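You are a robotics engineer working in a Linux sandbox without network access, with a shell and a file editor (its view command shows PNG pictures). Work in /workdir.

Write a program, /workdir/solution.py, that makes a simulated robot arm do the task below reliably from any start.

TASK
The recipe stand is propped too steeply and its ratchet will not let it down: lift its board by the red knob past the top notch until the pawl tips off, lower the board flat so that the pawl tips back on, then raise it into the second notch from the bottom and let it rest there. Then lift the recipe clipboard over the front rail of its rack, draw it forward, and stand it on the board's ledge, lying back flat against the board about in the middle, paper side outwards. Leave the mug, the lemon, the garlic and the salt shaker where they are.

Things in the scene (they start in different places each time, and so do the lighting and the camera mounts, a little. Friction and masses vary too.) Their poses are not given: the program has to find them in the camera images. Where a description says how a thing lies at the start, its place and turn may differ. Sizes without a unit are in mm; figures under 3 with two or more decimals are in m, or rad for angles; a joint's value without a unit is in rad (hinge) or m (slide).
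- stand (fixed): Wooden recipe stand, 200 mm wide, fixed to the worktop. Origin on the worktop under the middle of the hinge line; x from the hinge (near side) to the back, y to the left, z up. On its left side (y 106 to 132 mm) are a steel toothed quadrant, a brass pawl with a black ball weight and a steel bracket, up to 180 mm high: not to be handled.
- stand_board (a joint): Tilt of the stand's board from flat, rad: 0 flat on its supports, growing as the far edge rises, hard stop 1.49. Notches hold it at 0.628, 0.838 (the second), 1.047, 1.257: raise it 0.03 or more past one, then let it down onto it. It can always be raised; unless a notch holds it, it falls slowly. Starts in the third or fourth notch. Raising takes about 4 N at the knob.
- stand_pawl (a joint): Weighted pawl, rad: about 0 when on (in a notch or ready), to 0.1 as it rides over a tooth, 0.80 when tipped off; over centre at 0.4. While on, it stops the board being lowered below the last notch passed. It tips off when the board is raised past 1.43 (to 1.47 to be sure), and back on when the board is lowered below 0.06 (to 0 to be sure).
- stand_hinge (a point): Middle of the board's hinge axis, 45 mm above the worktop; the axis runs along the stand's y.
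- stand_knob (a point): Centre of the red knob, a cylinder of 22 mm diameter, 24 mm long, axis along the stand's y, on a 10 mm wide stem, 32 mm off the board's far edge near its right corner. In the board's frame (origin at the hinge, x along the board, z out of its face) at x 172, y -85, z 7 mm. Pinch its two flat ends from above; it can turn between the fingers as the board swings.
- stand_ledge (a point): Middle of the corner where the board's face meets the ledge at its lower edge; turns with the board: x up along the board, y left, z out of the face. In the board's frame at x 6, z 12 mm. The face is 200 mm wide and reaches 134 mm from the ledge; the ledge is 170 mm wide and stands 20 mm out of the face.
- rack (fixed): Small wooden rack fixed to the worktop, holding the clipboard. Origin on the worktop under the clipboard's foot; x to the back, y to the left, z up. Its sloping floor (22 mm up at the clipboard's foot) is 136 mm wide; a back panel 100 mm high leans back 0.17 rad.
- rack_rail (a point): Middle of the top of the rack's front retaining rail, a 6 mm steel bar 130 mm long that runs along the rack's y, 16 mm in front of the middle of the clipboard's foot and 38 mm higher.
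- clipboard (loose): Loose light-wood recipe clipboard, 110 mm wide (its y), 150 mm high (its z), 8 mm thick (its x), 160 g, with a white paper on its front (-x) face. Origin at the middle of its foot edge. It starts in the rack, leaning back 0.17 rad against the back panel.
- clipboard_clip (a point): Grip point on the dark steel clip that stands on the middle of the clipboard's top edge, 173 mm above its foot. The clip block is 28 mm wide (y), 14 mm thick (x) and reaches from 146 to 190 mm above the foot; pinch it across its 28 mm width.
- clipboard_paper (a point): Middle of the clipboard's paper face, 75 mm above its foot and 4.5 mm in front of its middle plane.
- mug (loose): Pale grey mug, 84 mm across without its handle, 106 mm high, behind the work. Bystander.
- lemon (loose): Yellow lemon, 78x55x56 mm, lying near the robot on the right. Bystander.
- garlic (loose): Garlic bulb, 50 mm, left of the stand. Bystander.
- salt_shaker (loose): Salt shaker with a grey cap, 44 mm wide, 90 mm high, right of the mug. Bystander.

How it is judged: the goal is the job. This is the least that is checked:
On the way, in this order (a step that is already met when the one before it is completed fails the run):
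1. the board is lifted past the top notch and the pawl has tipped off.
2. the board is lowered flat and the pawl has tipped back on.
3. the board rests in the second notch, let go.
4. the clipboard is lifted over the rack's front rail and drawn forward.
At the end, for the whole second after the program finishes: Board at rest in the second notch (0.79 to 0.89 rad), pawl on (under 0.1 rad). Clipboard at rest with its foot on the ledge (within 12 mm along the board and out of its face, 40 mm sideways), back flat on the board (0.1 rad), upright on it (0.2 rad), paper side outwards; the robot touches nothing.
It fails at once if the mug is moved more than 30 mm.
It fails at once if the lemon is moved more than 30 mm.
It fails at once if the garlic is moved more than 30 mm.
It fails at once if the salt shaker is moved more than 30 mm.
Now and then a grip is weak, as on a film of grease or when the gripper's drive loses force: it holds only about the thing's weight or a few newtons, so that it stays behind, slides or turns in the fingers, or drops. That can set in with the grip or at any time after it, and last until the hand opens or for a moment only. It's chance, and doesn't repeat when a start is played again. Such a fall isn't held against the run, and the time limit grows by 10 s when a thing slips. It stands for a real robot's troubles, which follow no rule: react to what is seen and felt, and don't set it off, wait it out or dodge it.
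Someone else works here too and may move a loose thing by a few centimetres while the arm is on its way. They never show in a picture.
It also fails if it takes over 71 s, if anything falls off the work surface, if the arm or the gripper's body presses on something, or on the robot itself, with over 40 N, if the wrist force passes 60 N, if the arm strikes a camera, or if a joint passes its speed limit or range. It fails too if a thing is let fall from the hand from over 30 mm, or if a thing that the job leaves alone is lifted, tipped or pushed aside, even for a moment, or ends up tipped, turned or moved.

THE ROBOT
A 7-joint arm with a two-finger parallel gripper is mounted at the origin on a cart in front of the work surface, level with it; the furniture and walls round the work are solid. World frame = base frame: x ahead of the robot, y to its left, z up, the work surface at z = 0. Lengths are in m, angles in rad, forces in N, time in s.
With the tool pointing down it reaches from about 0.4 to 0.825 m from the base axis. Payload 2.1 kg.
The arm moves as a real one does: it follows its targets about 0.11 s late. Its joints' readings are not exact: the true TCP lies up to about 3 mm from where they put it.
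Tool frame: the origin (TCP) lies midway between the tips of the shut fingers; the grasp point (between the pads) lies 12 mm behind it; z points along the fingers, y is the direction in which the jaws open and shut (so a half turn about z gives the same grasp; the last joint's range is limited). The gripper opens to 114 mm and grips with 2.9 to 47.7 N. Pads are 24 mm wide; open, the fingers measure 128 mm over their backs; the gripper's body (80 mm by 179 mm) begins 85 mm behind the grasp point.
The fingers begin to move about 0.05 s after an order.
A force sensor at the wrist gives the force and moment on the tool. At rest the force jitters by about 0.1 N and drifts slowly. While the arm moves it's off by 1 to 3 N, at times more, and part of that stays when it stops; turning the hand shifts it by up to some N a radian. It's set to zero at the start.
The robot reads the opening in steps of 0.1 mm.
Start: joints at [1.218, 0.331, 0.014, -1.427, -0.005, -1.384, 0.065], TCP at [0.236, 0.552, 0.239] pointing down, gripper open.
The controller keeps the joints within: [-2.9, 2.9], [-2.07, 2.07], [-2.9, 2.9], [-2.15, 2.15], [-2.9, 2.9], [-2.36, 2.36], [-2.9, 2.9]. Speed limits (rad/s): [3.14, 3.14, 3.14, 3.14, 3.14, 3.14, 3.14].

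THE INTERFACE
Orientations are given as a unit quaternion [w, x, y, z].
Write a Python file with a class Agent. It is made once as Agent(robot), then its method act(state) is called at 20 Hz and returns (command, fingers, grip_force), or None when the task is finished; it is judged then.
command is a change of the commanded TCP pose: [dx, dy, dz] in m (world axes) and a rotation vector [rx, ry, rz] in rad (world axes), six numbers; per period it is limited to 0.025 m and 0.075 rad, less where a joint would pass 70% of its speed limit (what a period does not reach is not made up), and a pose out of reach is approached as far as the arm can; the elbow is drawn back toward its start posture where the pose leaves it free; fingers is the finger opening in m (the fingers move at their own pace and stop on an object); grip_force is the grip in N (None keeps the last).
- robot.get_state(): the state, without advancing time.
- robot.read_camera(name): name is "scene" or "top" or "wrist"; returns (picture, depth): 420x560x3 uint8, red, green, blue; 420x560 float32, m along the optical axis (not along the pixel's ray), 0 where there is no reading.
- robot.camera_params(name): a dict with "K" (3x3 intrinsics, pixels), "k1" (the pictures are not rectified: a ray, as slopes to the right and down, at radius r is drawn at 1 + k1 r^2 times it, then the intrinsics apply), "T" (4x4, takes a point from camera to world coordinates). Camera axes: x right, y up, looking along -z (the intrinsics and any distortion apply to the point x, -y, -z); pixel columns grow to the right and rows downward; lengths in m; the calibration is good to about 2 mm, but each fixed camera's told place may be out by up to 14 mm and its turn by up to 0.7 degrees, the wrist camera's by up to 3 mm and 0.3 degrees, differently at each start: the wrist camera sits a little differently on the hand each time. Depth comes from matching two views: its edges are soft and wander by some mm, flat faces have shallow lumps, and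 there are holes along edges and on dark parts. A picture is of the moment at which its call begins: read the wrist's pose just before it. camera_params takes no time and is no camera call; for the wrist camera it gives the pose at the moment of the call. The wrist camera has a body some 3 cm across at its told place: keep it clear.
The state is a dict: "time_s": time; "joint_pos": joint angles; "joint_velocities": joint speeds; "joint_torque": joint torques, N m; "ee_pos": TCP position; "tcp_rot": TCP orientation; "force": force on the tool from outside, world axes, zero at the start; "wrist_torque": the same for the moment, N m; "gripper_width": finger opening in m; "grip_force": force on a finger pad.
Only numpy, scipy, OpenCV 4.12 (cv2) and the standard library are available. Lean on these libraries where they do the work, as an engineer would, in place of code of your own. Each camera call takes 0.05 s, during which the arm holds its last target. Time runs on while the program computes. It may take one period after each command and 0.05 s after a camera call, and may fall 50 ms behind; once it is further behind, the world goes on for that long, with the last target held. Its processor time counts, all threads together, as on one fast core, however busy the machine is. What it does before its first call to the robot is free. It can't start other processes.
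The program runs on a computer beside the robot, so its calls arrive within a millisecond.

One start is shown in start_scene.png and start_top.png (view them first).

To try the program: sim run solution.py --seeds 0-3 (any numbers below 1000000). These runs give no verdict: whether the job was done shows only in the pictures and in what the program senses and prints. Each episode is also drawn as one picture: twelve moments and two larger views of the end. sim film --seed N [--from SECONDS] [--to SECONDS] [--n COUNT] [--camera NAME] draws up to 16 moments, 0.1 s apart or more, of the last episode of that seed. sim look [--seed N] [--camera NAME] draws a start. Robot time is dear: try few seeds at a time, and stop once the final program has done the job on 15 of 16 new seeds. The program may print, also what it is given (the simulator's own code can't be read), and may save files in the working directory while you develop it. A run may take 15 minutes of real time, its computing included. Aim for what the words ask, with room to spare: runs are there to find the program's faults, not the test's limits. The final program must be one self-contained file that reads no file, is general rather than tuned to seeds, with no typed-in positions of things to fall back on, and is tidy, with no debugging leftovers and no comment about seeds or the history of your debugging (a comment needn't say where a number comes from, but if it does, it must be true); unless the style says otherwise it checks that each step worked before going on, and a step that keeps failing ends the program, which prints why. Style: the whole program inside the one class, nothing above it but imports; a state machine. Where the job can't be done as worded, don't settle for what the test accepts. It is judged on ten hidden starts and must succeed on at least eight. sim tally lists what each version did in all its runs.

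View /workdir/start_scene.png

View /workdir/start_top.png

```bash
cd /workdir; ls -la; sim --help; sim run --help; sim look --help; sim film --help; nproc; python3 -c "import matplotlib; print(1)"
```

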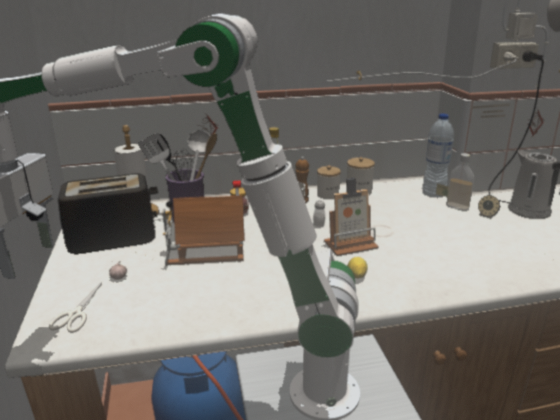

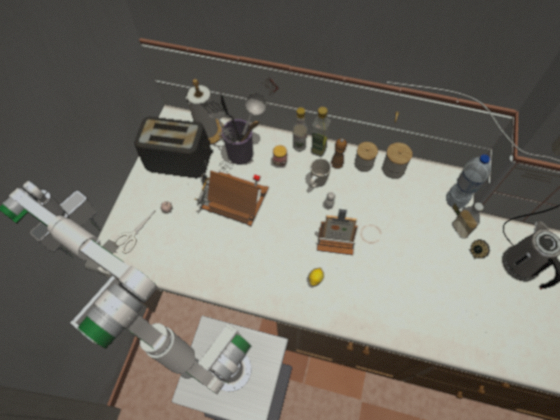

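```text
total 620
drwxr-xr-x  3 agent agent   4096 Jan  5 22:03 .
drwxr-xr-x 23 root  root    4096 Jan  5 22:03 ..
drwxr-xr-x  2 agent agent   4096 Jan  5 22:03 pics
-rw-r--r--  1 agent agent 285424 Jan  1  1970 start_scene.png
-rw-r--r--  1 agent agent 332101 Jan  1  1970 start_top.png
usage: sim [-h] {run,look,film,tally} ...

positional arguments:
  {run,look,film,tally}

options:
  -h, --help            show this help message and exit
usage: sim run [-h] [--seeds SEEDS] [--film] program

positional arguments:
  program

options:
  -h, --help     show this help message and exit
  --seeds SEEDS
  --film
usage: sim look [-h] [--seed SEED] [--camera CAMERA]

options:
  -h, --help       show this help message and exit
  --seed SEED
  --camera CAMERA
usage: sim film [-h] [--seed SEED] [--from START] [--to STOP] [--n N]
                [--camera CAMERA]

options:
  -h, --help       show this help message and exit
  --seed SEED
  --from START
  --to STOP
  --n N
  --camera CAMERA
4
Traceback (most recent call last):
  File "<string>", line 1, in <module>
    import matplotlib; print(1)
    ^^^^^^^^^^^^^^^^^
ModuleNotFoundError: No module named 'matplotlib'
```

```bash
cd /workdir; mkdir -p d; cat > probe0.py <<'E'
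import numpy as np, pickle, time
class Agent:
    def __init__(s, robot):
        s.r=robot
    def act(s, st):
        o={'st':st}
        for c in ('scene','top','wrist'):
            p=s.r.camera_params(c); o[c]=(p,)+tuple(s.r.read_camera(c))
            print(c,p)
        print(st)
        pickle.dump(o,open('d/p0_%.4f.pkl'%o['top'][0]['T'][0][3],'wb'))
        return None
E
time sim run probe0.py --seeds 0-3; ls d pics
```

```text
seed 0: ran (1.45 s)
  peaks (forces smoothed over 0.04 s; joint_speed as a share of its limit): {'wrist_N': 0.02, 'joint_speed': 0.0}
  printed:
    scene {'K': array([[489.37188641,   0.        , 279.63981356],
           [  0.        , 489.37188641, 205.1002985 ],
           [  0.        ,   0.        ,   1.        ]]), 'k1': -0.06686582350044934, 'T': array([[-0.22767105,  0.42171285, -0.87768113, -0.6815349 ],
           [-0.97322408, -0.12783264,  0.19103325,  0.22301516],
           [-0.03163512,  0.89767315,  0.43952489,  0.75037539],
           [ 0.        ,  0.        ,  0.        ,  1.        ]])}
    top {'K': array([[440.9592277 ,   0.        , 282.99839932],
           [  0.        , 440.9592277 , 208.66420392],
           [  0.        ,   0.        ,   1.        ]]), 'k1': -0.033737227994753316, 'T': array([[ 2.84402922e-01,  8.51297848e-01, -4.40916036e-01,
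            -1.16939049e-01],
           [-9.58704209e-01,  2.53069636e-01, -1.29776731e-01,
            -2.15584080e-01],
           [ 1.10380883e-03,  4.59616941e-01,  8.88116574e-01,
             1.55825183e+00],
           [ 0.00000000e+00,  0.00000000e+00,  0.00000000e+00,
             1.00000000e+00]])}
    wrist {'K': array([[404.69711408,   0.        , 284.28110332],
           [  0.        , 404.69711408, 206.04435968],
           [  0.        ,   0.        ,   1.        ]]), 'k1': -0.07204839844784122, 'T': array([[ 0.92041341,  0.38022777,  0.09091758,  0.26980679],
           [-0.39090905,  0.89831088,  0.20056836,  0.60882982],
           [-0.00541059, -0.22014632,  0.97545186,  0.41637168],
           [ 0.        ,  0.        ,  0.        ,  1.        ]])}
    {'time_s': 0.0, 'joint_pos': array([ 1.21754658e+00,  3.30603496e-01,  1.72245362e-02, -1.42729844e+00,
           -1.98319867e-04, -1.38034815e+00,  6.55019609e-02]), 'joint_velocities': array([-0.0007927 , -0.00043484, -0.0007034 ,  0.00044555,  0.00078224,
            0.00094567,  0.0004176 ]), 'joint_torque': array([ 9.28652739e-03, -2.39965949e+01, -8.90214554e-01,  1.25301939e+01,
           -3.62869507e-01, -5.60437323e-03,  2.76197793e-02]), 'ee_pos': array([0.23345536, 0.55403212, 0.23824311]), 'tcp_rot': array([-3.17328054e-03,  8.34159191e-01,  5.51514545e-01, -2.83179264e-04]), 'force': array([0., 0., 0.]), 'wrist_torque': array([-0.0041746 , -0.00270029, -0.00627926]), 'grip_force': 0.0, 'gripper_width': 0.113582}
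seed 1: ran (1.45 s)
  peaks (forces smoothed over 0.04 s; joint_speed as a share of its limit): {'wrist_N': 0.02, 'joint_speed': 0.0}
  printed:
    scene {'K': array([[489.37188641,   0.        , 279.63981356],
           [  0.        , 489.37188641, 205.1002985 ],
           [  0.        ,   0.        ,   1.        ]]), 'k1': -0.06686582350044934, 'T': array([[-0.19784179,  0.42213645, -0.88468042, -0.66190288],
           [-0.98019444, -0.09330206,  0.17468141,  0.24373678],
           [-0.00880312,  0.9017181 ,  0.43223485,  0.74538284],
           [ 0.        ,  0.        ,  0.        ,  1.        ]])}
    top {'K': array([[440.9592277 ,   0.        , 282.99839932],
           [  0.        , 440.9592277 , 208.66420392],
           [  0.        ,   0.        ,   1.        ]]), 'k1': -0.033737227994753316, 'T': array([[ 0.26908461,  0.86501085, -0.42349699, -0.12705703],
           [-0.96295082,  0.23347668, -0.13496056, -0.2232548 ],
           [-0.01786568,  0.44412259,  0.89578789,  1.54741612],
           [ 0.        ,  0.        ,  0.        ,  1.        ]])}
    wrist {'K': array([[404.69711408,   0.        , 284.28110332],
           [  0.        , 404.69711408, 206.04435968],
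           [  0.        ,   0.        ,   1.        ]]), 'k1': -0.07204839844784122, 'T': array([[ 0.92041341,  0.38022777,  0.09091758,  0.26980407],
           [-0.39090905,  0.89831088,  0.20056836,  0.60883117],
           [-0.00541059, -0.22014632,  0.97545186,  0.41637667],
           [ 0.        ,  0.        ,  0.        ,  1.        ]])}
    {'time_s': 0.0, 'joint_pos': array([ 1.21755217e+00,  3.30608625e-01,  1.72167307e-02, -1.42730401e+00,
           -1.96738798e-04, -1.38033334e+00,  6.54908981e-02]), 'joint_velocities': array([-0.00069994, -0.00019924,  0.00050695,  0.00099437,  0.00086187,
            0.00046413,  0.00059935]), 'joint_torque': array([ 1.09479894e-02, -2.39842320e+01, -8.84271278e-01,  1.25449105e+01,
           -3.51856832e-01, -8.56170565e-04,  2.74262102e-02]), 'ee_pos': array([0.23345653, 0.55403408, 0.23823775]), 'tcp_rot': array([-3.17415409e-03,  8.34156722e-01,  5.51518275e-01, -2.81270354e-04]), 'force': array([0., 0., 0.]), 'wrist_torque': array([ 0.00619644, -0.01417716,  0.00419446]), 'grip_force': 0.0, 'gripper_width': 0.113582}
seed 2: ran (1.45 s)
  peaks (forces smoothed over 0.04 s; joint_speed as a share of its limit): {'wrist_N': 0.02, 'joint_speed': 0.0}
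  printed:
    scene {'K': array([[489.37188641,   0.        , 279.63981356],
           [  0.        , 489.37188641, 205.1002985 ],
           [  0.        ,   0.        ,   1.        ]]), 'k1': -0.06686582350044934, 'T': array([[-0.20449946,  0.42874324, -0.87997682, -0.68876343],
           [-0.97885356, -0.09422298,  0.18157019,  0.22916102],
           [-0.00506705,  0.89849945,  0.4389454 ,  0.75103581],
           [ 0.        ,  0.        ,  0.        ,  1.        ]])}
    top {'K': array([[440.9592277 ,   0.        , 282.99839932],
           [  0.        , 440.9592277 , 208.66420392],
           [  0.        ,   0.        ,   1.        ]]), 'k1': -0.033737227994753316, 'T': array([[ 0.26728279,  0.85884583, -0.43697112, -0.13377197],
           [-0.96348457,  0.2306386 , -0.13602694, -0.23460521],
           [-0.01604376,  0.45737259,  0.88913043,  1.58522309],
           [ 0.        ,  0.        ,  0.        ,  1.        ]])}
    wrist {'K': array([[404.69711408,   0.        , 284.28110332],
           [  0.        , 404.69711408, 206.04435968],
           [  0.        ,   0.        ,   1.        ]]), 'k1': -0.07204839844784122, 'T': array([[ 0.92041341,  0.38022777,  0.09091758,  0.26980069],
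           [-0.39090905,  0.89831088,  0.20056836,  0.60882393],
           [-0.00541059, -0.22014632,  0.97545186,  0.41638368],
           [ 0.        ,  0.        ,  0.        ,  1.        ]])}
    {'time_s': 0.0, 'joint_pos': array([ 1.21755971e+00,  3.30608817e-01,  1.72203304e-02, -1.42729896e+00,
           -2.02828143e-04, -1.38032885e+00,  6.54946281e-02]), 'joint_velocities': array([ 2.37155882e-04,  5.38752879e-05,  2.02176088e-04, -1.69441064e-05,
            7.83554324e-04,  1.40429403e-04,  4.03252544e-04]), 'joint_torque': array([ 9.06349674e-03, -2.39955797e+01, -9.02748543e-01,  1.25300591e+01,
           -3.59482570e-01, -4.76532382e-03,  1.42473964e-02]), 'ee_pos': array([0.23345374, 0.55403966, 0.23823998]), 'tcp_rot': array([-3.17507119e-03,  8.34154426e-01,  5.51521745e-01, -2.76108247e-04]), 'force': array([0., 0., 0.]), 'wrist_torque': array([ 0.00156055,  0.0081415 , -0.00443417]), 'grip_force': 0.0, 'gripper_width': 0.113582}
seed 3: ran (1.45 s)
  peaks (forces smoothed over 0.04 s; joint_speed as a share of its limit): {'wrist_N': 0.02, 'joint_speed': 0.0}
  printed:
    scene {'K': array([[489.37188641,   0.        , 279.63981356],
           [  0.        , 489.37188641, 205.1002985 ],
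           [  0.        ,   0.        ,   1.        ]]), 'k1': -0.06686582350044934, 'T': array([[-0.18037231,  0.42774754, -0.88571885, -0.67660738],
           [-0.98327684, -0.05539037,  0.17348938,  0.2426439 ],
           [ 0.02514936,  0.90219951,  0.43058514,  0.75587894],
           [ 0.        ,  0.        ,  0.        ,  1.        ]])}
    top {'K': array([[440.9592277 ,   0.        , 282.99839932],
           [  0.        , 440.9592277 , 208.66420392],
           [  0.        ,   0.        ,   1.        ]]), 'k1': -0.033737227994753316, 'T': array([[ 2.98460175e-01,  8.54055893e-01, -4.26039969e-01,
            -1.19452537e-01],
           [-9.54421951e-01,  2.67314658e-01, -1.32746427e-01,
            -2.34533297e-01],
           [ 5.13860047e-04,  4.46241420e-01,  8.94912471e-01,
             1.57845233e+00],
           [ 0.00000000e+00,  0.00000000e+00,  0.00000000e+00,
             1.00000000e+00]])}
    wrist {'K': array([[404.69711408,   0.        , 284.28110332],
           [  0.        , 404.69711408, 206.04435968],
           [  0.        ,   0.        ,   1.        ]]), 'k1': -0.07204839844784122, 'T': array([[ 0.92041341,  0.38022777,  0.09091758,  0.26980536],
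           [-0.39090905,  0.89831088,  0.20056836,  0.60882837],
           [-0.00541059, -0.22014632,  0.97545186,  0.41637448],
           [ 0.        ,  0.        ,  0.        ,  1.        ]])}
    {'time_s': 0.0, 'joint_pos': array([ 1.21755428e+00,  3.30607810e-01,  1.72147402e-02, -1.42729960e+00,
           -1.89205900e-04, -1.38033629e+00,  6.54963930e-02]), 'joint_velocities': array([-9.39901749e-05,  1.79080925e-04, -3.03199994e-04,  1.30763298e-04,
            4.76201907e-04, -4.03415834e-04,  3.20522402e-04]), 'joint_torque': array([ 2.16150176e-02, -2.39903004e+01, -8.96294033e-01,  1.25187687e+01,
           -3.59803982e-01,  2.41038776e-03,  3.00063910e-02]), 'ee_pos': array([0.23345425, 0.5540356 , 0.23824001]), 'tcp_rot': array([-3.17752167e-03,  8.34158557e-01,  5.51515480e-01, -2.82416104e-04]), 'force': array([0., 0., 0.]), 'wrist_torque': array([-0.004124  , -0.0057331 , -0.00876691]), 'grip_force': 0.0, 'gripper_width': 0.113582}
4 run
d:
p0_-0.1169.pkl
p0_-0.1195.pkl
p0_-0.1271.pkl
p0_-0.1338.pkl

pics:

real	0m5.998s
user	0m0.019s
sys	0m0.004s
```

```bash
cd /workdir; cat > u.py <<'E'
import numpy as np, cv2, pickle, glob
from scipy.spatial.transform import Rotation as Ro
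np.set_printoptions(precision=4,suppress=True,linewidth=160)
def cloud(p,d):
    v,u=np.mgrid[:420,:560]
    n=cv2.undistortPoints(np.stack([u,v],-1).reshape(-1,1,2).astype(np.float64),p['K'],np.array([p['k1'],0,0,0])).reshape(420,560,2)
    c=np.stack([n[...,0]*d,-n[...,1]*d,-d],-1)
    return c@p['T'][:3,:3].T+p['T'][:3,3]
def ortho(P,rgb,ok,x0=.2,x1=1.,y0=-.5,y1=.6,res=.002,r=2):
    im=np.zeros((int((x1-x0)/res),int((y1-y0)/res),3),np.uint8);h=im.copy()
    P=P[ok];c=rgb[ok];o=np.argsort(P[:,2])
    cm=cv2.applyColorMap(np.clip(P[:,2]*1000+10,0,255).astype(np.uint8),cv2.COLORMAP_JET)[:,0]
    for i in o:
        q=(int((y1-P[i,1])/res),int((x1-P[i,0])/res))
        cv2.circle(im,q,r,c[i,::-1].tolist(),-1);cv2.circle(h,q,r,cm[i].tolist(),-1)
    return np.hstack([im,h])
E
cat > a.py <<'E'
from u import *
L=[];M=[]
for f in sorted(glob.glob('d/p0*')):
    o=pickle.load(open(f,'rb'));p,im,d=o['top'];P=cloud(p,d)
    L.append(ortho(P,im,(d>0)&(P[...,2]<.4),r=1))
    h=cv2.applyColorMap(np.clip(P[...,2]*1000+10,0,255).astype(np.uint8),cv2.COLORMAP_JET);h[d==0]=0
    M.append(cv2.resize(np.hstack([im[140:300,160:400,::-1],h[140:300,160:400]]),None,fx=3,fy=3,interpolation=cv2.INTER_NEAREST))
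cv2.imwrite('a.png',np.vstack(L));cv2.imwrite('b.png',np.vstack(M))
st=o['st'];R=Ro.from_quat(np.roll(st['tcp_rot'],-1)).as_matrix();T=o['wrist'][0]['T'];print(R,R.T@T[:3,:3],R.T@(T[:3,3]-st['ee_pos']))
cv2.imwrite('c.png',o['wrist'][1][...,::-1])
E
python3 a.py
```

View /workdir/a.png

View /workdir/b.png

View /workdir/c.png

```text
[[ 0.3916  0.9201 -0.004 ]
 [ 0.9201 -0.3916  0.005 ]
 [ 0.003  -0.0056 -1.    ]] [[ 0.0008  0.9748  0.2231]
 [ 1.     -0.0007 -0.0004]
 [-0.0002  0.2231 -0.9748]] [ 0.0652  0.011  -0.178 ]
```

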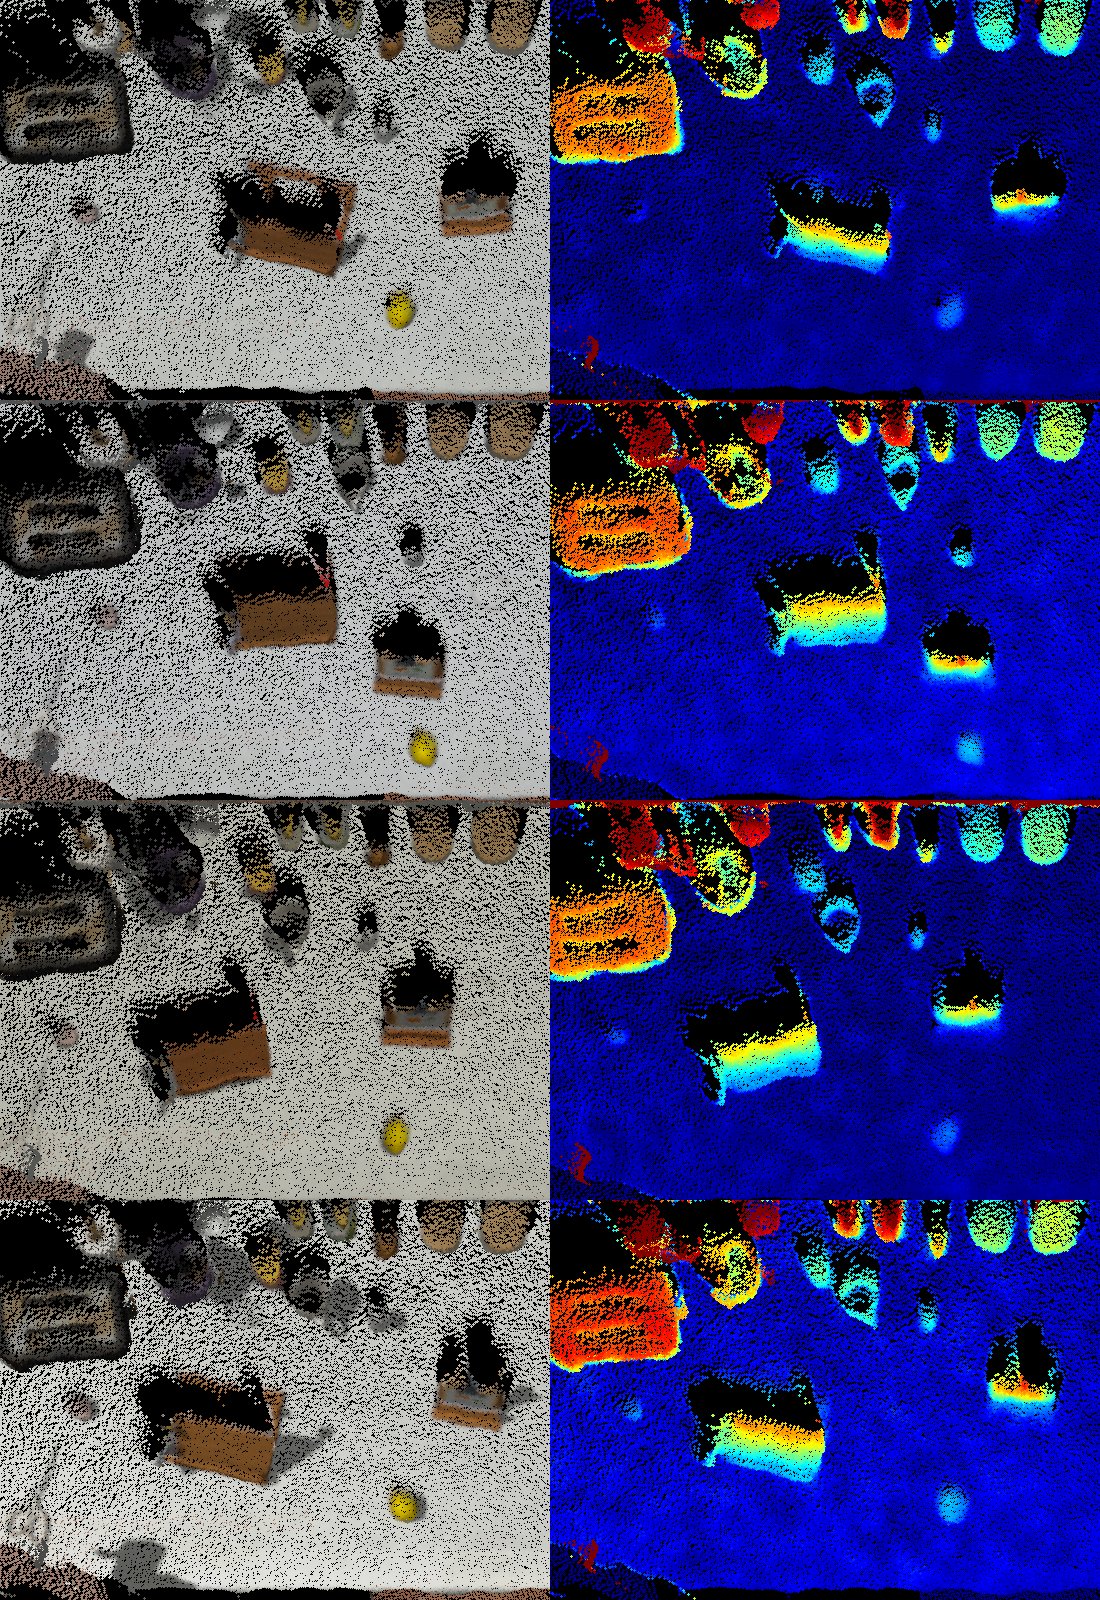

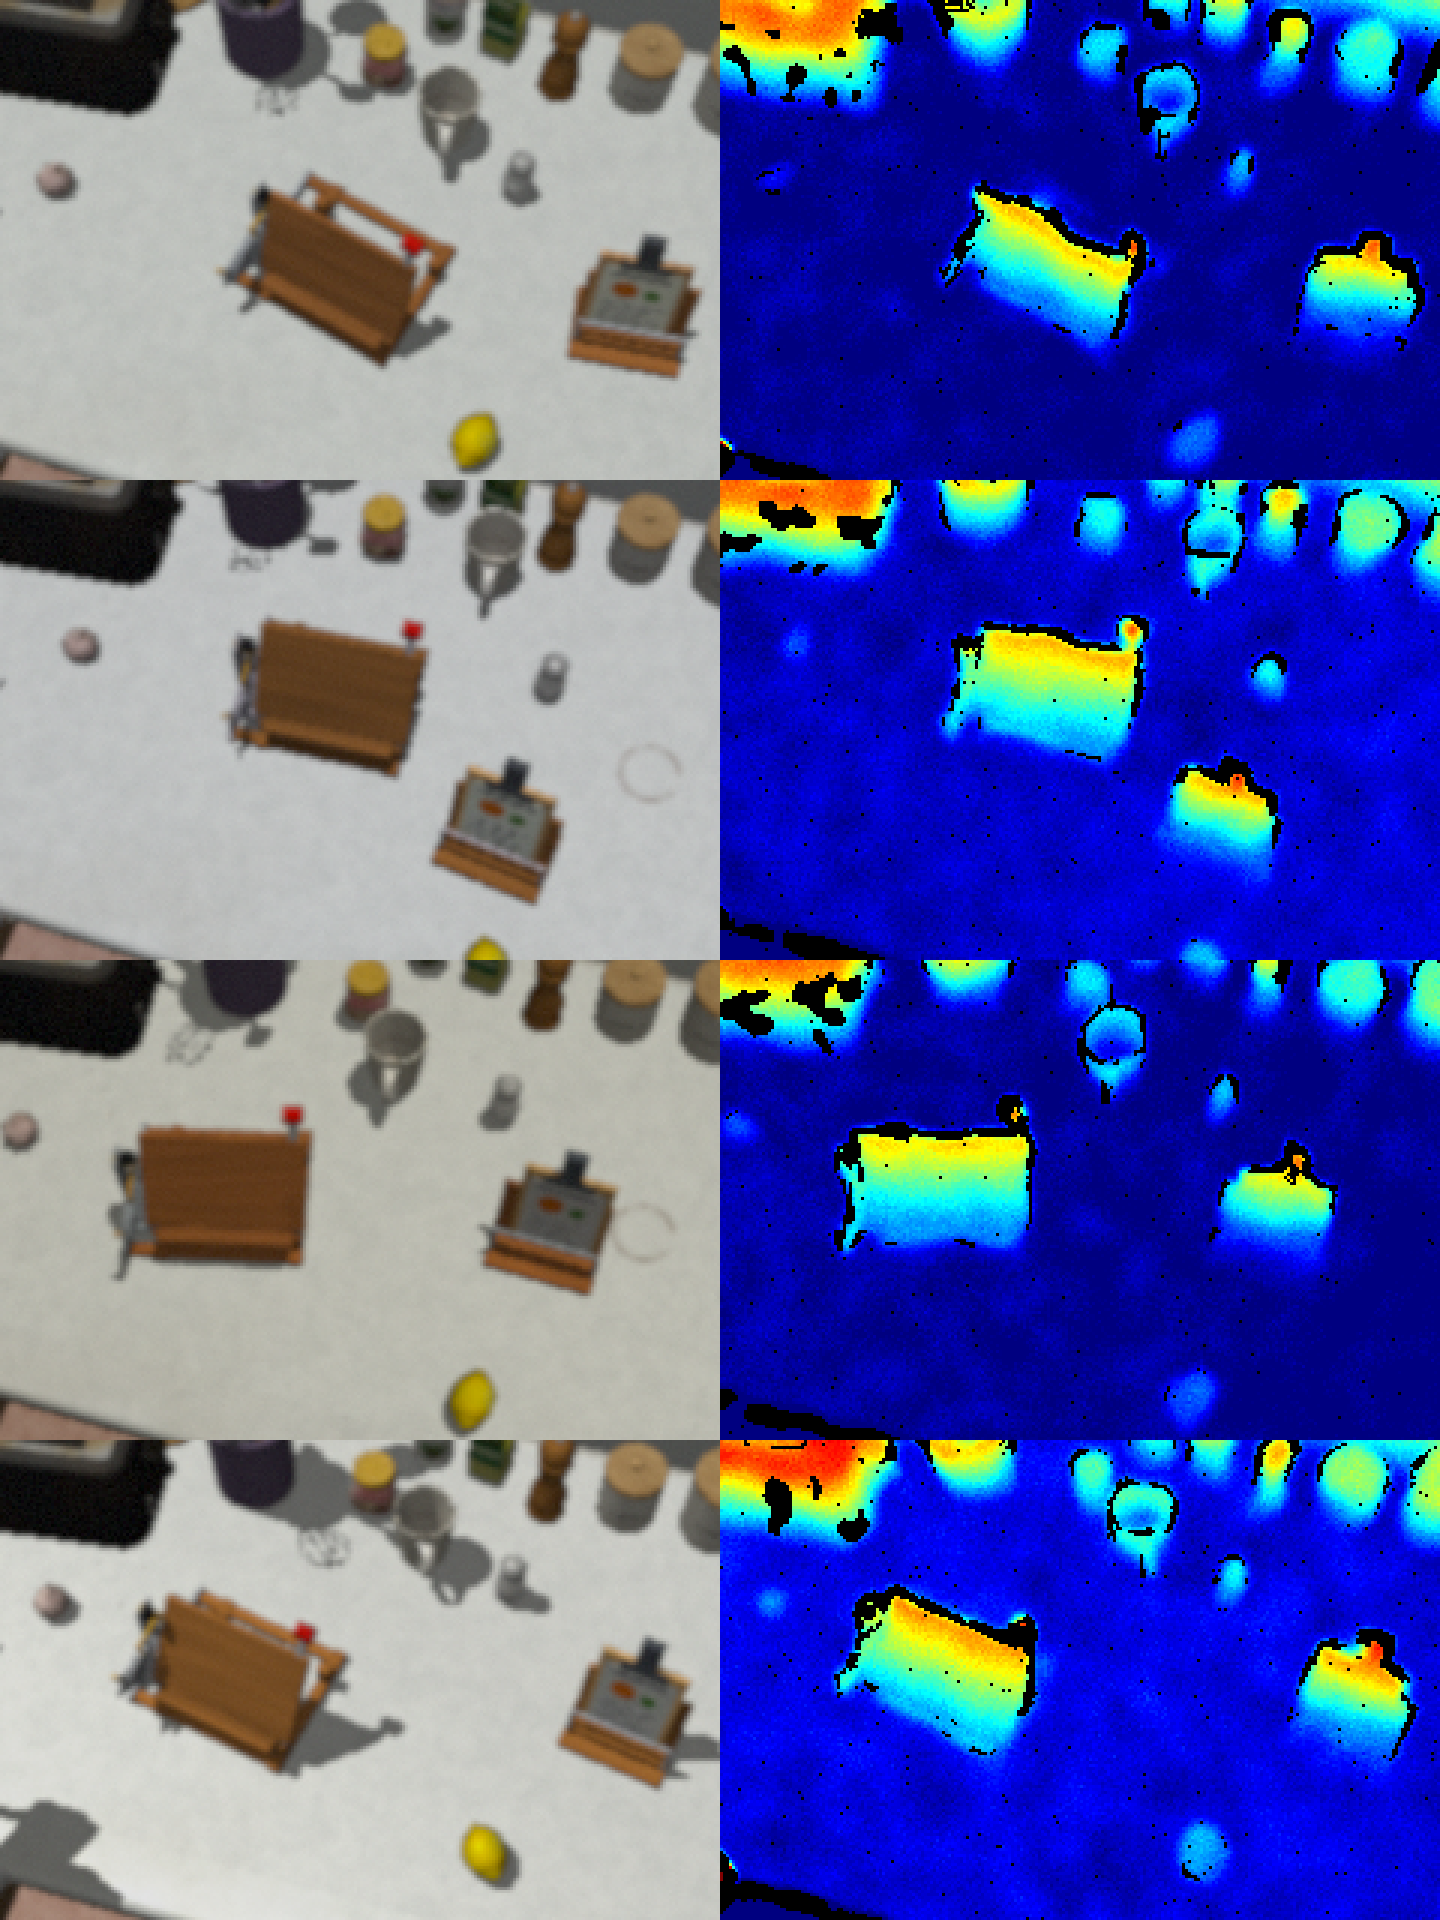

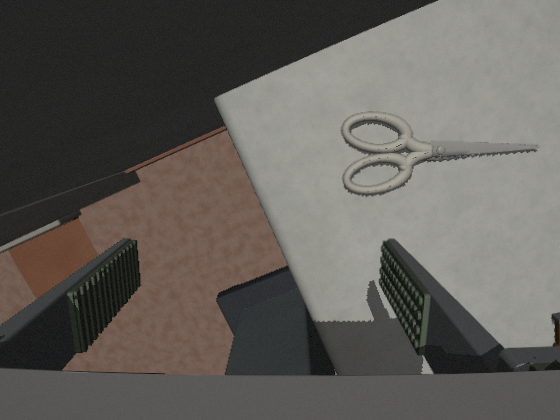

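```bash
cd /workdir; cat > a.py <<'E'
from u import *
for f in sorted(glob.glob('d/p0*')):
    o=pickle.load(open(f,'rb'));p,im,d=o['top'];P=cloud(p,d)
    i=im.astype(float);red=(i[...,0]>70)&(i[...,1]<.3*i[...,0])&(i[...,2]<.35*i[...,0])
    n,l,s,c=cv2.connectedComponentsWithStats(red.astype(np.uint8));D=cloud(p,np.ones_like(d))-p['T'][:3,3]
    for k in range(1,n):
        r=D[l==k].mean(0);C=p['T'][:3,3];print(' red',s[k],im[l==k].mean(0),C+r*(.205-C[2])/r[2])
    m=(d>0)&(P[...,2]>.06)
    n,l,s,c=cv2.connectedComponentsWithStats(m.astype(np.uint8))
    for k in range(1,n):
        Q=P[l==k]
        if len(Q)>100: print(len(Q),Q.mean(0),Q[:,2].max(),cv2.minAreaRect(Q[:,:2].astype('f'))[1],im[l==k].mean(0))
    print()
E
python3 a.py
cat > probe1.py <<'E'
import numpy as np, pickle, cv2
from scipy.spatial.transform import Rotation as Ro
def cloud(p,d):
    v,u=np.mgrid[:420,:560]
    n=cv2.undistortPoints(np.stack([u,v],-1).reshape(-1,1,2).astype(np.float64),p['K'],np.array([p['k1'],0,0,0])).reshape(420,560,2)
    c=np.stack([n[...,0]*d,-n[...,1]*d,-d],-1)
    return c@p['T'][:3,:3].T+p['T'][:3,3]
def tool(yaw,pitch): return Ro.from_euler('ZYX',[yaw,pitch,np.pi])
class Agent:
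    def __init__(s, robot):
        s.r=robot;s.g=s.run();s.log=[];s.im=[]
    def act(s, st):
        s.st=st;s.log.append(st)
        return next(s.g,None)
    def snap(s,c):
        st=s.r.get_state();p=s.r.camera_params(c);o=(p,)+tuple(s.r.read_camera(c));s.im.append((c,st,o));return o
    def move(s,p,R):
        p0=s.st['ee_pos'];R0=Ro.from_quat(np.roll(s.st['tcp_rot'],-1));d=np.r_[p-p0,(R*R0.inv()).as_rotvec()]
        n=int(max(np.linalg.norm(d[:3])/.012,np.linalg.norm(d[3:])/.035,10))
        for a in np.diff(.5-.5*np.cos(np.linspace(0,np.pi,n+1))): yield d*a,.114,20
        for i in range(8): yield np.zeros(6),.114,20
        print(s.st['time_s'],s.st['ee_pos']-p,s.st['joint_pos'])
    def run(s):
        p,im,d=s.snap('top');P=cloud(p,d)
        i=im.astype(float);red=(i[...,0]>70)&(i[...,1]<.3*i[...,0])&(i[...,2]<.35*i[...,0])
        m=(d>0)&(P[...,2]>.06)
        n,l,_,c=cv2.connectedComponentsWithStats(m.astype(np.uint8));T=[]
        for k in range(1,n):
            Q=P[l==k];c=Q.mean(0)
            if len(Q)>300 and .35<c[0]<.7 and -.45<c[1]<.3:T.append(c)
        T.sort(key=lambda c:-c[1]);print(T)
        for c in T:
            for pit,dist in ((-.7,.35),(-.5,.30),(0,.33)):
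                R=tool(0,pit);c=np.r_[c[:2],.13]
                yield from s.move(c-R.apply([.05,.011,dist-.178]),R)
                s.snap('wrist')
        s.snap('top');s.snap('scene')
        yield from s.move(np.array([.55,0,.35]),tool(1.,.3))
        yield from s.move(np.array([.6,0,.35]),tool(-.3,.4))
        pickle.dump((s.log,s.im),open('d/p1_%.4f.pkl'%p['T'][0][3],'wb'))
E
sim run probe1.py --seeds 0-2; ls pics
```

```text
 red [295 218   6   6  25] [165.2   27.12  16.96] [ 0.5241 -0.0772  0.205 ]
104425 [0.7834 0.121  0.4264] 0.8953440239357732 (1.1498901844024658, 2.0072717666625977) [83.4405 84.0538 82.5851]
616 [0.8541 0.2127 0.1151] 0.20406503072330695 (0.1385103017091751, 0.10551470518112183) [52.5146 47.2565 55.1607]
139 [ 0.9106 -0.187   0.112 ] 0.15544410514604978 (0.035853173583745956, 0.04138646647334099) [88.6835 63.5827 36.4101]
128 [0.8584 0.0567 0.0733] 0.08970019921536188 (0.06945257633924484, 0.04961853474378586) [151.8203 123.75    56.6328]
146 [ 0.8113 -0.0543  0.071 ] 0.08596756802790195 (0.10152493417263031, 0.06356730312108994) [111.7808 110.0068 102.5411]
1254 [0.5141 0.0224 0.116 ] 0.19521006091154414 (0.2505497932434082, 0.08765561878681183) [91.1069 59.8828 33.9258]
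440 [ 0.7153 -0.7048  0.111 ] 0.1845285751824539 (0.09141005575656891, 0.048726461827754974) [113.0591 105.4136  88.7864]
594 [ 0.5929 -0.3439  0.1137] 0.1944614657818955 (0.04328583553433418, 0.1322603076696396) [91.5387 84.4242 72.6077]
1302 [ 0.624  -0.9245  0.1456] 0.20027585767393674 (0.1715627908706665, 0.10443060100078583) [80.8218 80.6313 78.5046]
5661 [-0.0116  0.0931  0.4912] 0.7071861389527635 (0.4587838053703308, 0.2100638449192047) [117.1162 125.7492 121.6027]

 red [295 188   5   4  14] [160.7857  27.9286  25.2143] [ 0.6215 -0.056   0.205 ]
107212 [0.7523 0.0966 0.4252] 0.9029930144846471 (1.3961493968963623, 1.7073642015457153) [76.9846 77.1287 77.3402]
766 [0.8336 0.2136 0.1265] 0.24225401503488353 (0.14709952473640442, 0.11776229739189148) [50.7115 45.6841 54.6214]
168 [0.8426 0.0495 0.0781] 0.09398387711053902 (0.07167936116456985, 0.053275302052497864) [145.125  117.6488  60.6548]
1915 [0.5624 0.0298 0.1144] 0.19171222419159006 (0.18876102566719055, 0.2303922474384308) [96.7859 65.6997 39.2319]
512 [ 0.7124 -0.7056  0.1277] 0.21163141680611908 (0.1023598462343216, 0.05812966451048851) [103.6523  96.8262  84.3848]
640 [ 0.4656 -0.2158  0.1167] 0.20248385958084691 (0.13033485412597656, 0.05254337191581726) [93.8187 88.7469 79.2094]
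145 [ 0.6421 -0.7835  0.0706] 0.08383294279919262 (0.058042608201503754, 0.04714754968881607) [85.6207 80.1586 61.8621]
5617 [-0.0214  0.0824  0.5002] 0.7145570414413347 (0.6160681843757629, 0.19821681082248688) [128.3165 137.06   135.4518]

 red [255 190   5   4  16] [159.875   23.8125  16.8125] [0.5488 0.0833 0.205 ]
101467 [0.7573 0.1287 0.4042] 0.8690366723370047 (1.151549220085144, 2.0093941688537598) [80.8379 79.9615 75.5596]
110 [ 0.8891 -0.1526  0.1097] 0.15153335875249074 (0.04076734557747841, 0.028846560046076775) [84.1636 60.9182 35.0818]
114 [0.8378 0.0764 0.0725] 0.0864758151062961 (0.056567978113889694, 0.04464017599821091) [150.614  119.5439  43.5351]
112 [0.7854 0.0241 0.0718] 0.08772365739327159 (0.04714563488960266, 0.07124411314725876) [98.8482 95.4464 85.7411]
1748 [0.485  0.165  0.1075] 0.16275980259643652 (0.12491980195045471, 0.23486053943634033) [95.7254 59.9662 30.8106]
569 [ 0.5688 -0.2359  0.1062] 0.16136928586524846 (0.12987683713436127, 0.07257384061813354) [77.1564 69.4763 59.2285]
1402 [ 0.6117 -0.9004  0.1468] 0.19836352358601061 (0.18969643115997314, 0.09649141877889633) [69.2447 67.9893 63.8124]
5794 [-0.0305  0.104   0.4842] 0.7066402353158724 (0.47394850850105286, 0.213595911860466) [128.2789 135.4161 126.1439]

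 red [259 202   5   5  17] [156.5882  25.7059  18.8235] [0.5417 0.0562 0.205 ]
106942 [0.7614 0.1195 0.4326] 0.917353219271731 (1.1536592245101929, 2.019336700439453) [76.7068 76.3869 73.984 ]
823 [0.8472 0.2249 0.1394] 0.2632951599185682 (0.17619484663009644, 0.12335199117660522) [49.3803 43.7461 50.3305]
205 [0.8533 0.0588 0.0859] 0.11324215733863041 (0.11053326725959778, 0.05199725553393364) [140.9512 110.9854  55.878 ]
344 [ 0.8071 -0.0211  0.0854] 0.1113941526616089 (0.0767526626586914, 0.1343388557434082) [105.7035 103.1134  95.5087]
1867 [0.5044 0.157  0.118 ] 0.1831561868654099 (0.23707184195518494, 0.11921778321266174) [114.6577  78.008   42.105 ]
801 [ 0.6124 -0.3402  0.1203] 0.21113206692594066 (0.1287977695465088, 0.1122397631406784) [96.5818 89.3146 78.8252]
1687 [ 0.6287 -0.915   0.1618] 0.22255893328771403 (0.1422949880361557, 0.14592143893241882) [86.7848 85.8554 82.8222]
118 [ 0.6533 -0.7757  0.0676] 0.07889180308530741 (0.044200148433446884, 0.05419819429516792) [103.0339  95.6186  71.8729]
5795 [-0.0107  0.0938  0.4914] 0.7203493431198636 (0.6336280107498169, 0.1952677220106125) [ 99.9836 106.6159 102.1051]

seed 0: ran (14.45 s)
  peaks (forces smoothed over 0.04 s; joint_speed as a share of its limit): {'wrist_N': 1.98, 'joint_speed': 0.7}
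  printed:
    [array([0.51660279, 0.03020352, 0.11483351]), array([ 0.59174605, -0.34758162,  0.11202591])]
    2.65 [-0.01039644  0.10579818  0.07124104] [ 2.03727761 -0.74205823 -0.57079239 -2.14911248 -0.92091086 -1.59214641
      1.3171485 ]
    3.7 [0.01722167 0.00673109 0.02198146] [ 1.46054697 -0.48742121 -0.74716085 -2.14951239 -0.73378641 -1.08494549
      0.97951777]
    4.8 [-0.00614965  0.00053848 -0.0089066 ] [ 2.14481328 -0.34253785 -1.47626265 -1.66880646 -0.38121127 -1.46288913
      0.70102829]
    6.8 [0.00085229 0.00152301 0.000666  ] [ 1.02953661 -0.73731374 -1.21637415 -1.96809732 -0.6608736  -0.79807642
     -0.03281555]
    7.75 [-0.00027728 -0.00081137 -0.00023296] [ 1.37106665 -0.60838159 -1.46168724 -1.79273235 -0.62086877 -0.95115928
      0.02351386]
    8.9 [-0.00048277 -0.00126693  0.00041003] [ 2.05003658 -0.70409583 -1.71815833 -1.18442042 -0.71341404 -1.77105712
      0.11909381]
    10.9 [ 0.0005377   0.00217543 -0.00012537] [ 2.70156262 -0.70318016 -1.56770771 -1.15267629 -0.80009203 -2.18365154
     -0.17629412]
    13.15 [ 0.00019677 -0.00114261 -0.00027367] [ 2.81140527 -0.79521351 -1.82113406 -0.75739692 -0.49549327 -2.23055004
      0.96276   ]
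seed 1: ran (14.2 s)
  peaks (forces smoothed over 0.04 s; joint_speed as a share of its limit): {'wrist_N': 1.78, 'joint_speed': 0.7}
  printed:
    [array([0.4855702 , 0.16618551, 0.10936041]), array([ 0.5705076 , -0.23279648,  0.10845162])]
    2.35 [-0.0228208   0.07403179  0.03953213] [ 2.49157818 -0.64391049 -0.73832654 -2.14792508 -0.96914456 -1.6265351
      1.65666692]
    3.3 [0.00620038 0.00565128 0.0102643 ] [ 2.05529047 -0.45787455 -0.85313993 -2.14886053 -0.86037086 -1.25913903
      1.49204968]
    4.45 [-0.00024143  0.00130215 -0.00061649] [ 2.53192906 -0.47722533 -1.43991829 -1.59665726 -0.47109426 -1.60414404
      1.08897202]
    6.55 [-0.00680931  0.04578478  0.00801401] [ 0.39604697 -0.37762042 -0.67523844 -2.14448458 -0.0537361  -0.70581498
     -0.31084166]
    7.5 [-6.14220311e-04  3.41325291e-06 -2.68237331e-03] [ 0.40229339  0.04238574 -0.89669964 -1.9300856   0.37068285 -0.77173855
     -0.69635559]
    8.65 [ 0.00241657 -0.00127589  0.00278755] [ 0.08216382  0.38373142 -0.59165465 -1.34514827  0.21579522 -1.46760374
     -0.49535266]
    10.65 [-0.00168943  0.00163711 -0.00109484] [ 0.29365973  0.36142923 -0.13360583 -1.20314266 -0.18059752 -1.78409987
     -0.85903511]
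    12.9 [ 0.00088402 -0.00041526 -0.00053644] [ 0.02390973  0.64433397 -0.06496517 -0.7691043   0.16441855 -2.11183822
      0.32469766]
seed 2: ran (14.6 s)
  peaks (forces smoothed over 0.04 s; joint_speed as a share of its limit): {'wrist_N': 1.94, 'joint_speed': 0.7}
  printed:
    [array([0.50411566, 0.15564612, 0.11926944]), array([ 0.60509605, -0.34070036,  0.12112326])]
    2.35 [-0.02584948  0.07246214  0.04339079] [ 2.42406153 -0.65276199 -0.72777697 -2.14812908 -0.98090066 -1.60772679
      1.60856927]
    3.3 [0.00341408 0.0040994  0.00612936] [ 2.06634942 -0.48829584 -0.89594184 -2.14860227 -0.89520265 -1.25456983
      1.46705253]
    4.45 [0.00078781 0.0002085  0.00077755] [ 2.54370014 -0.50244487 -1.46382087 -1.56572481 -0.5000821  -1.62372004
      1.06789012]
    6.95 [-0.00037625  0.00188994  0.00026334] [ 1.1000311  -0.85345246 -1.15971973 -1.97659053 -0.84064563 -0.89250362
      0.12065215]
    7.9 [-0.00037402 -0.0008095  -0.0001869 ] [ 1.40524338 -0.69205391 -1.40183665 -1.78815785 -0.74078306 -1.01296077
      0.12339736]
    9.05 [-0.00070763 -0.00140217  0.0004526 ] [ 2.07829358 -0.7347436  -1.68785537 -1.16031283 -0.75365297 -1.79780193
      0.14545697]
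    11.05 [9.98877789e-04 2.73079600e-03 1.60580415e-05] [ 2.70005073 -0.71131767 -1.55323854 -1.15151255 -0.80944227 -2.18993805
     -0.17079339]
    13.3 [ 0.00022221 -0.00195264 -0.00034957] [ 2.8075435  -0.79904107 -1.80916926 -0.75708764 -0.50335878 -2.23349233
      0.96659043]
seed 0 drawn, picture: /workdir/pics/film_7_0.png
seed 1 drawn, picture: /workdir/pics/film_7_1.png
seed 2 drawn, picture: /workdir/pics/film_7_2.png
3 run
film_7_0.png
film_7_1.png
film_7_2.png
```

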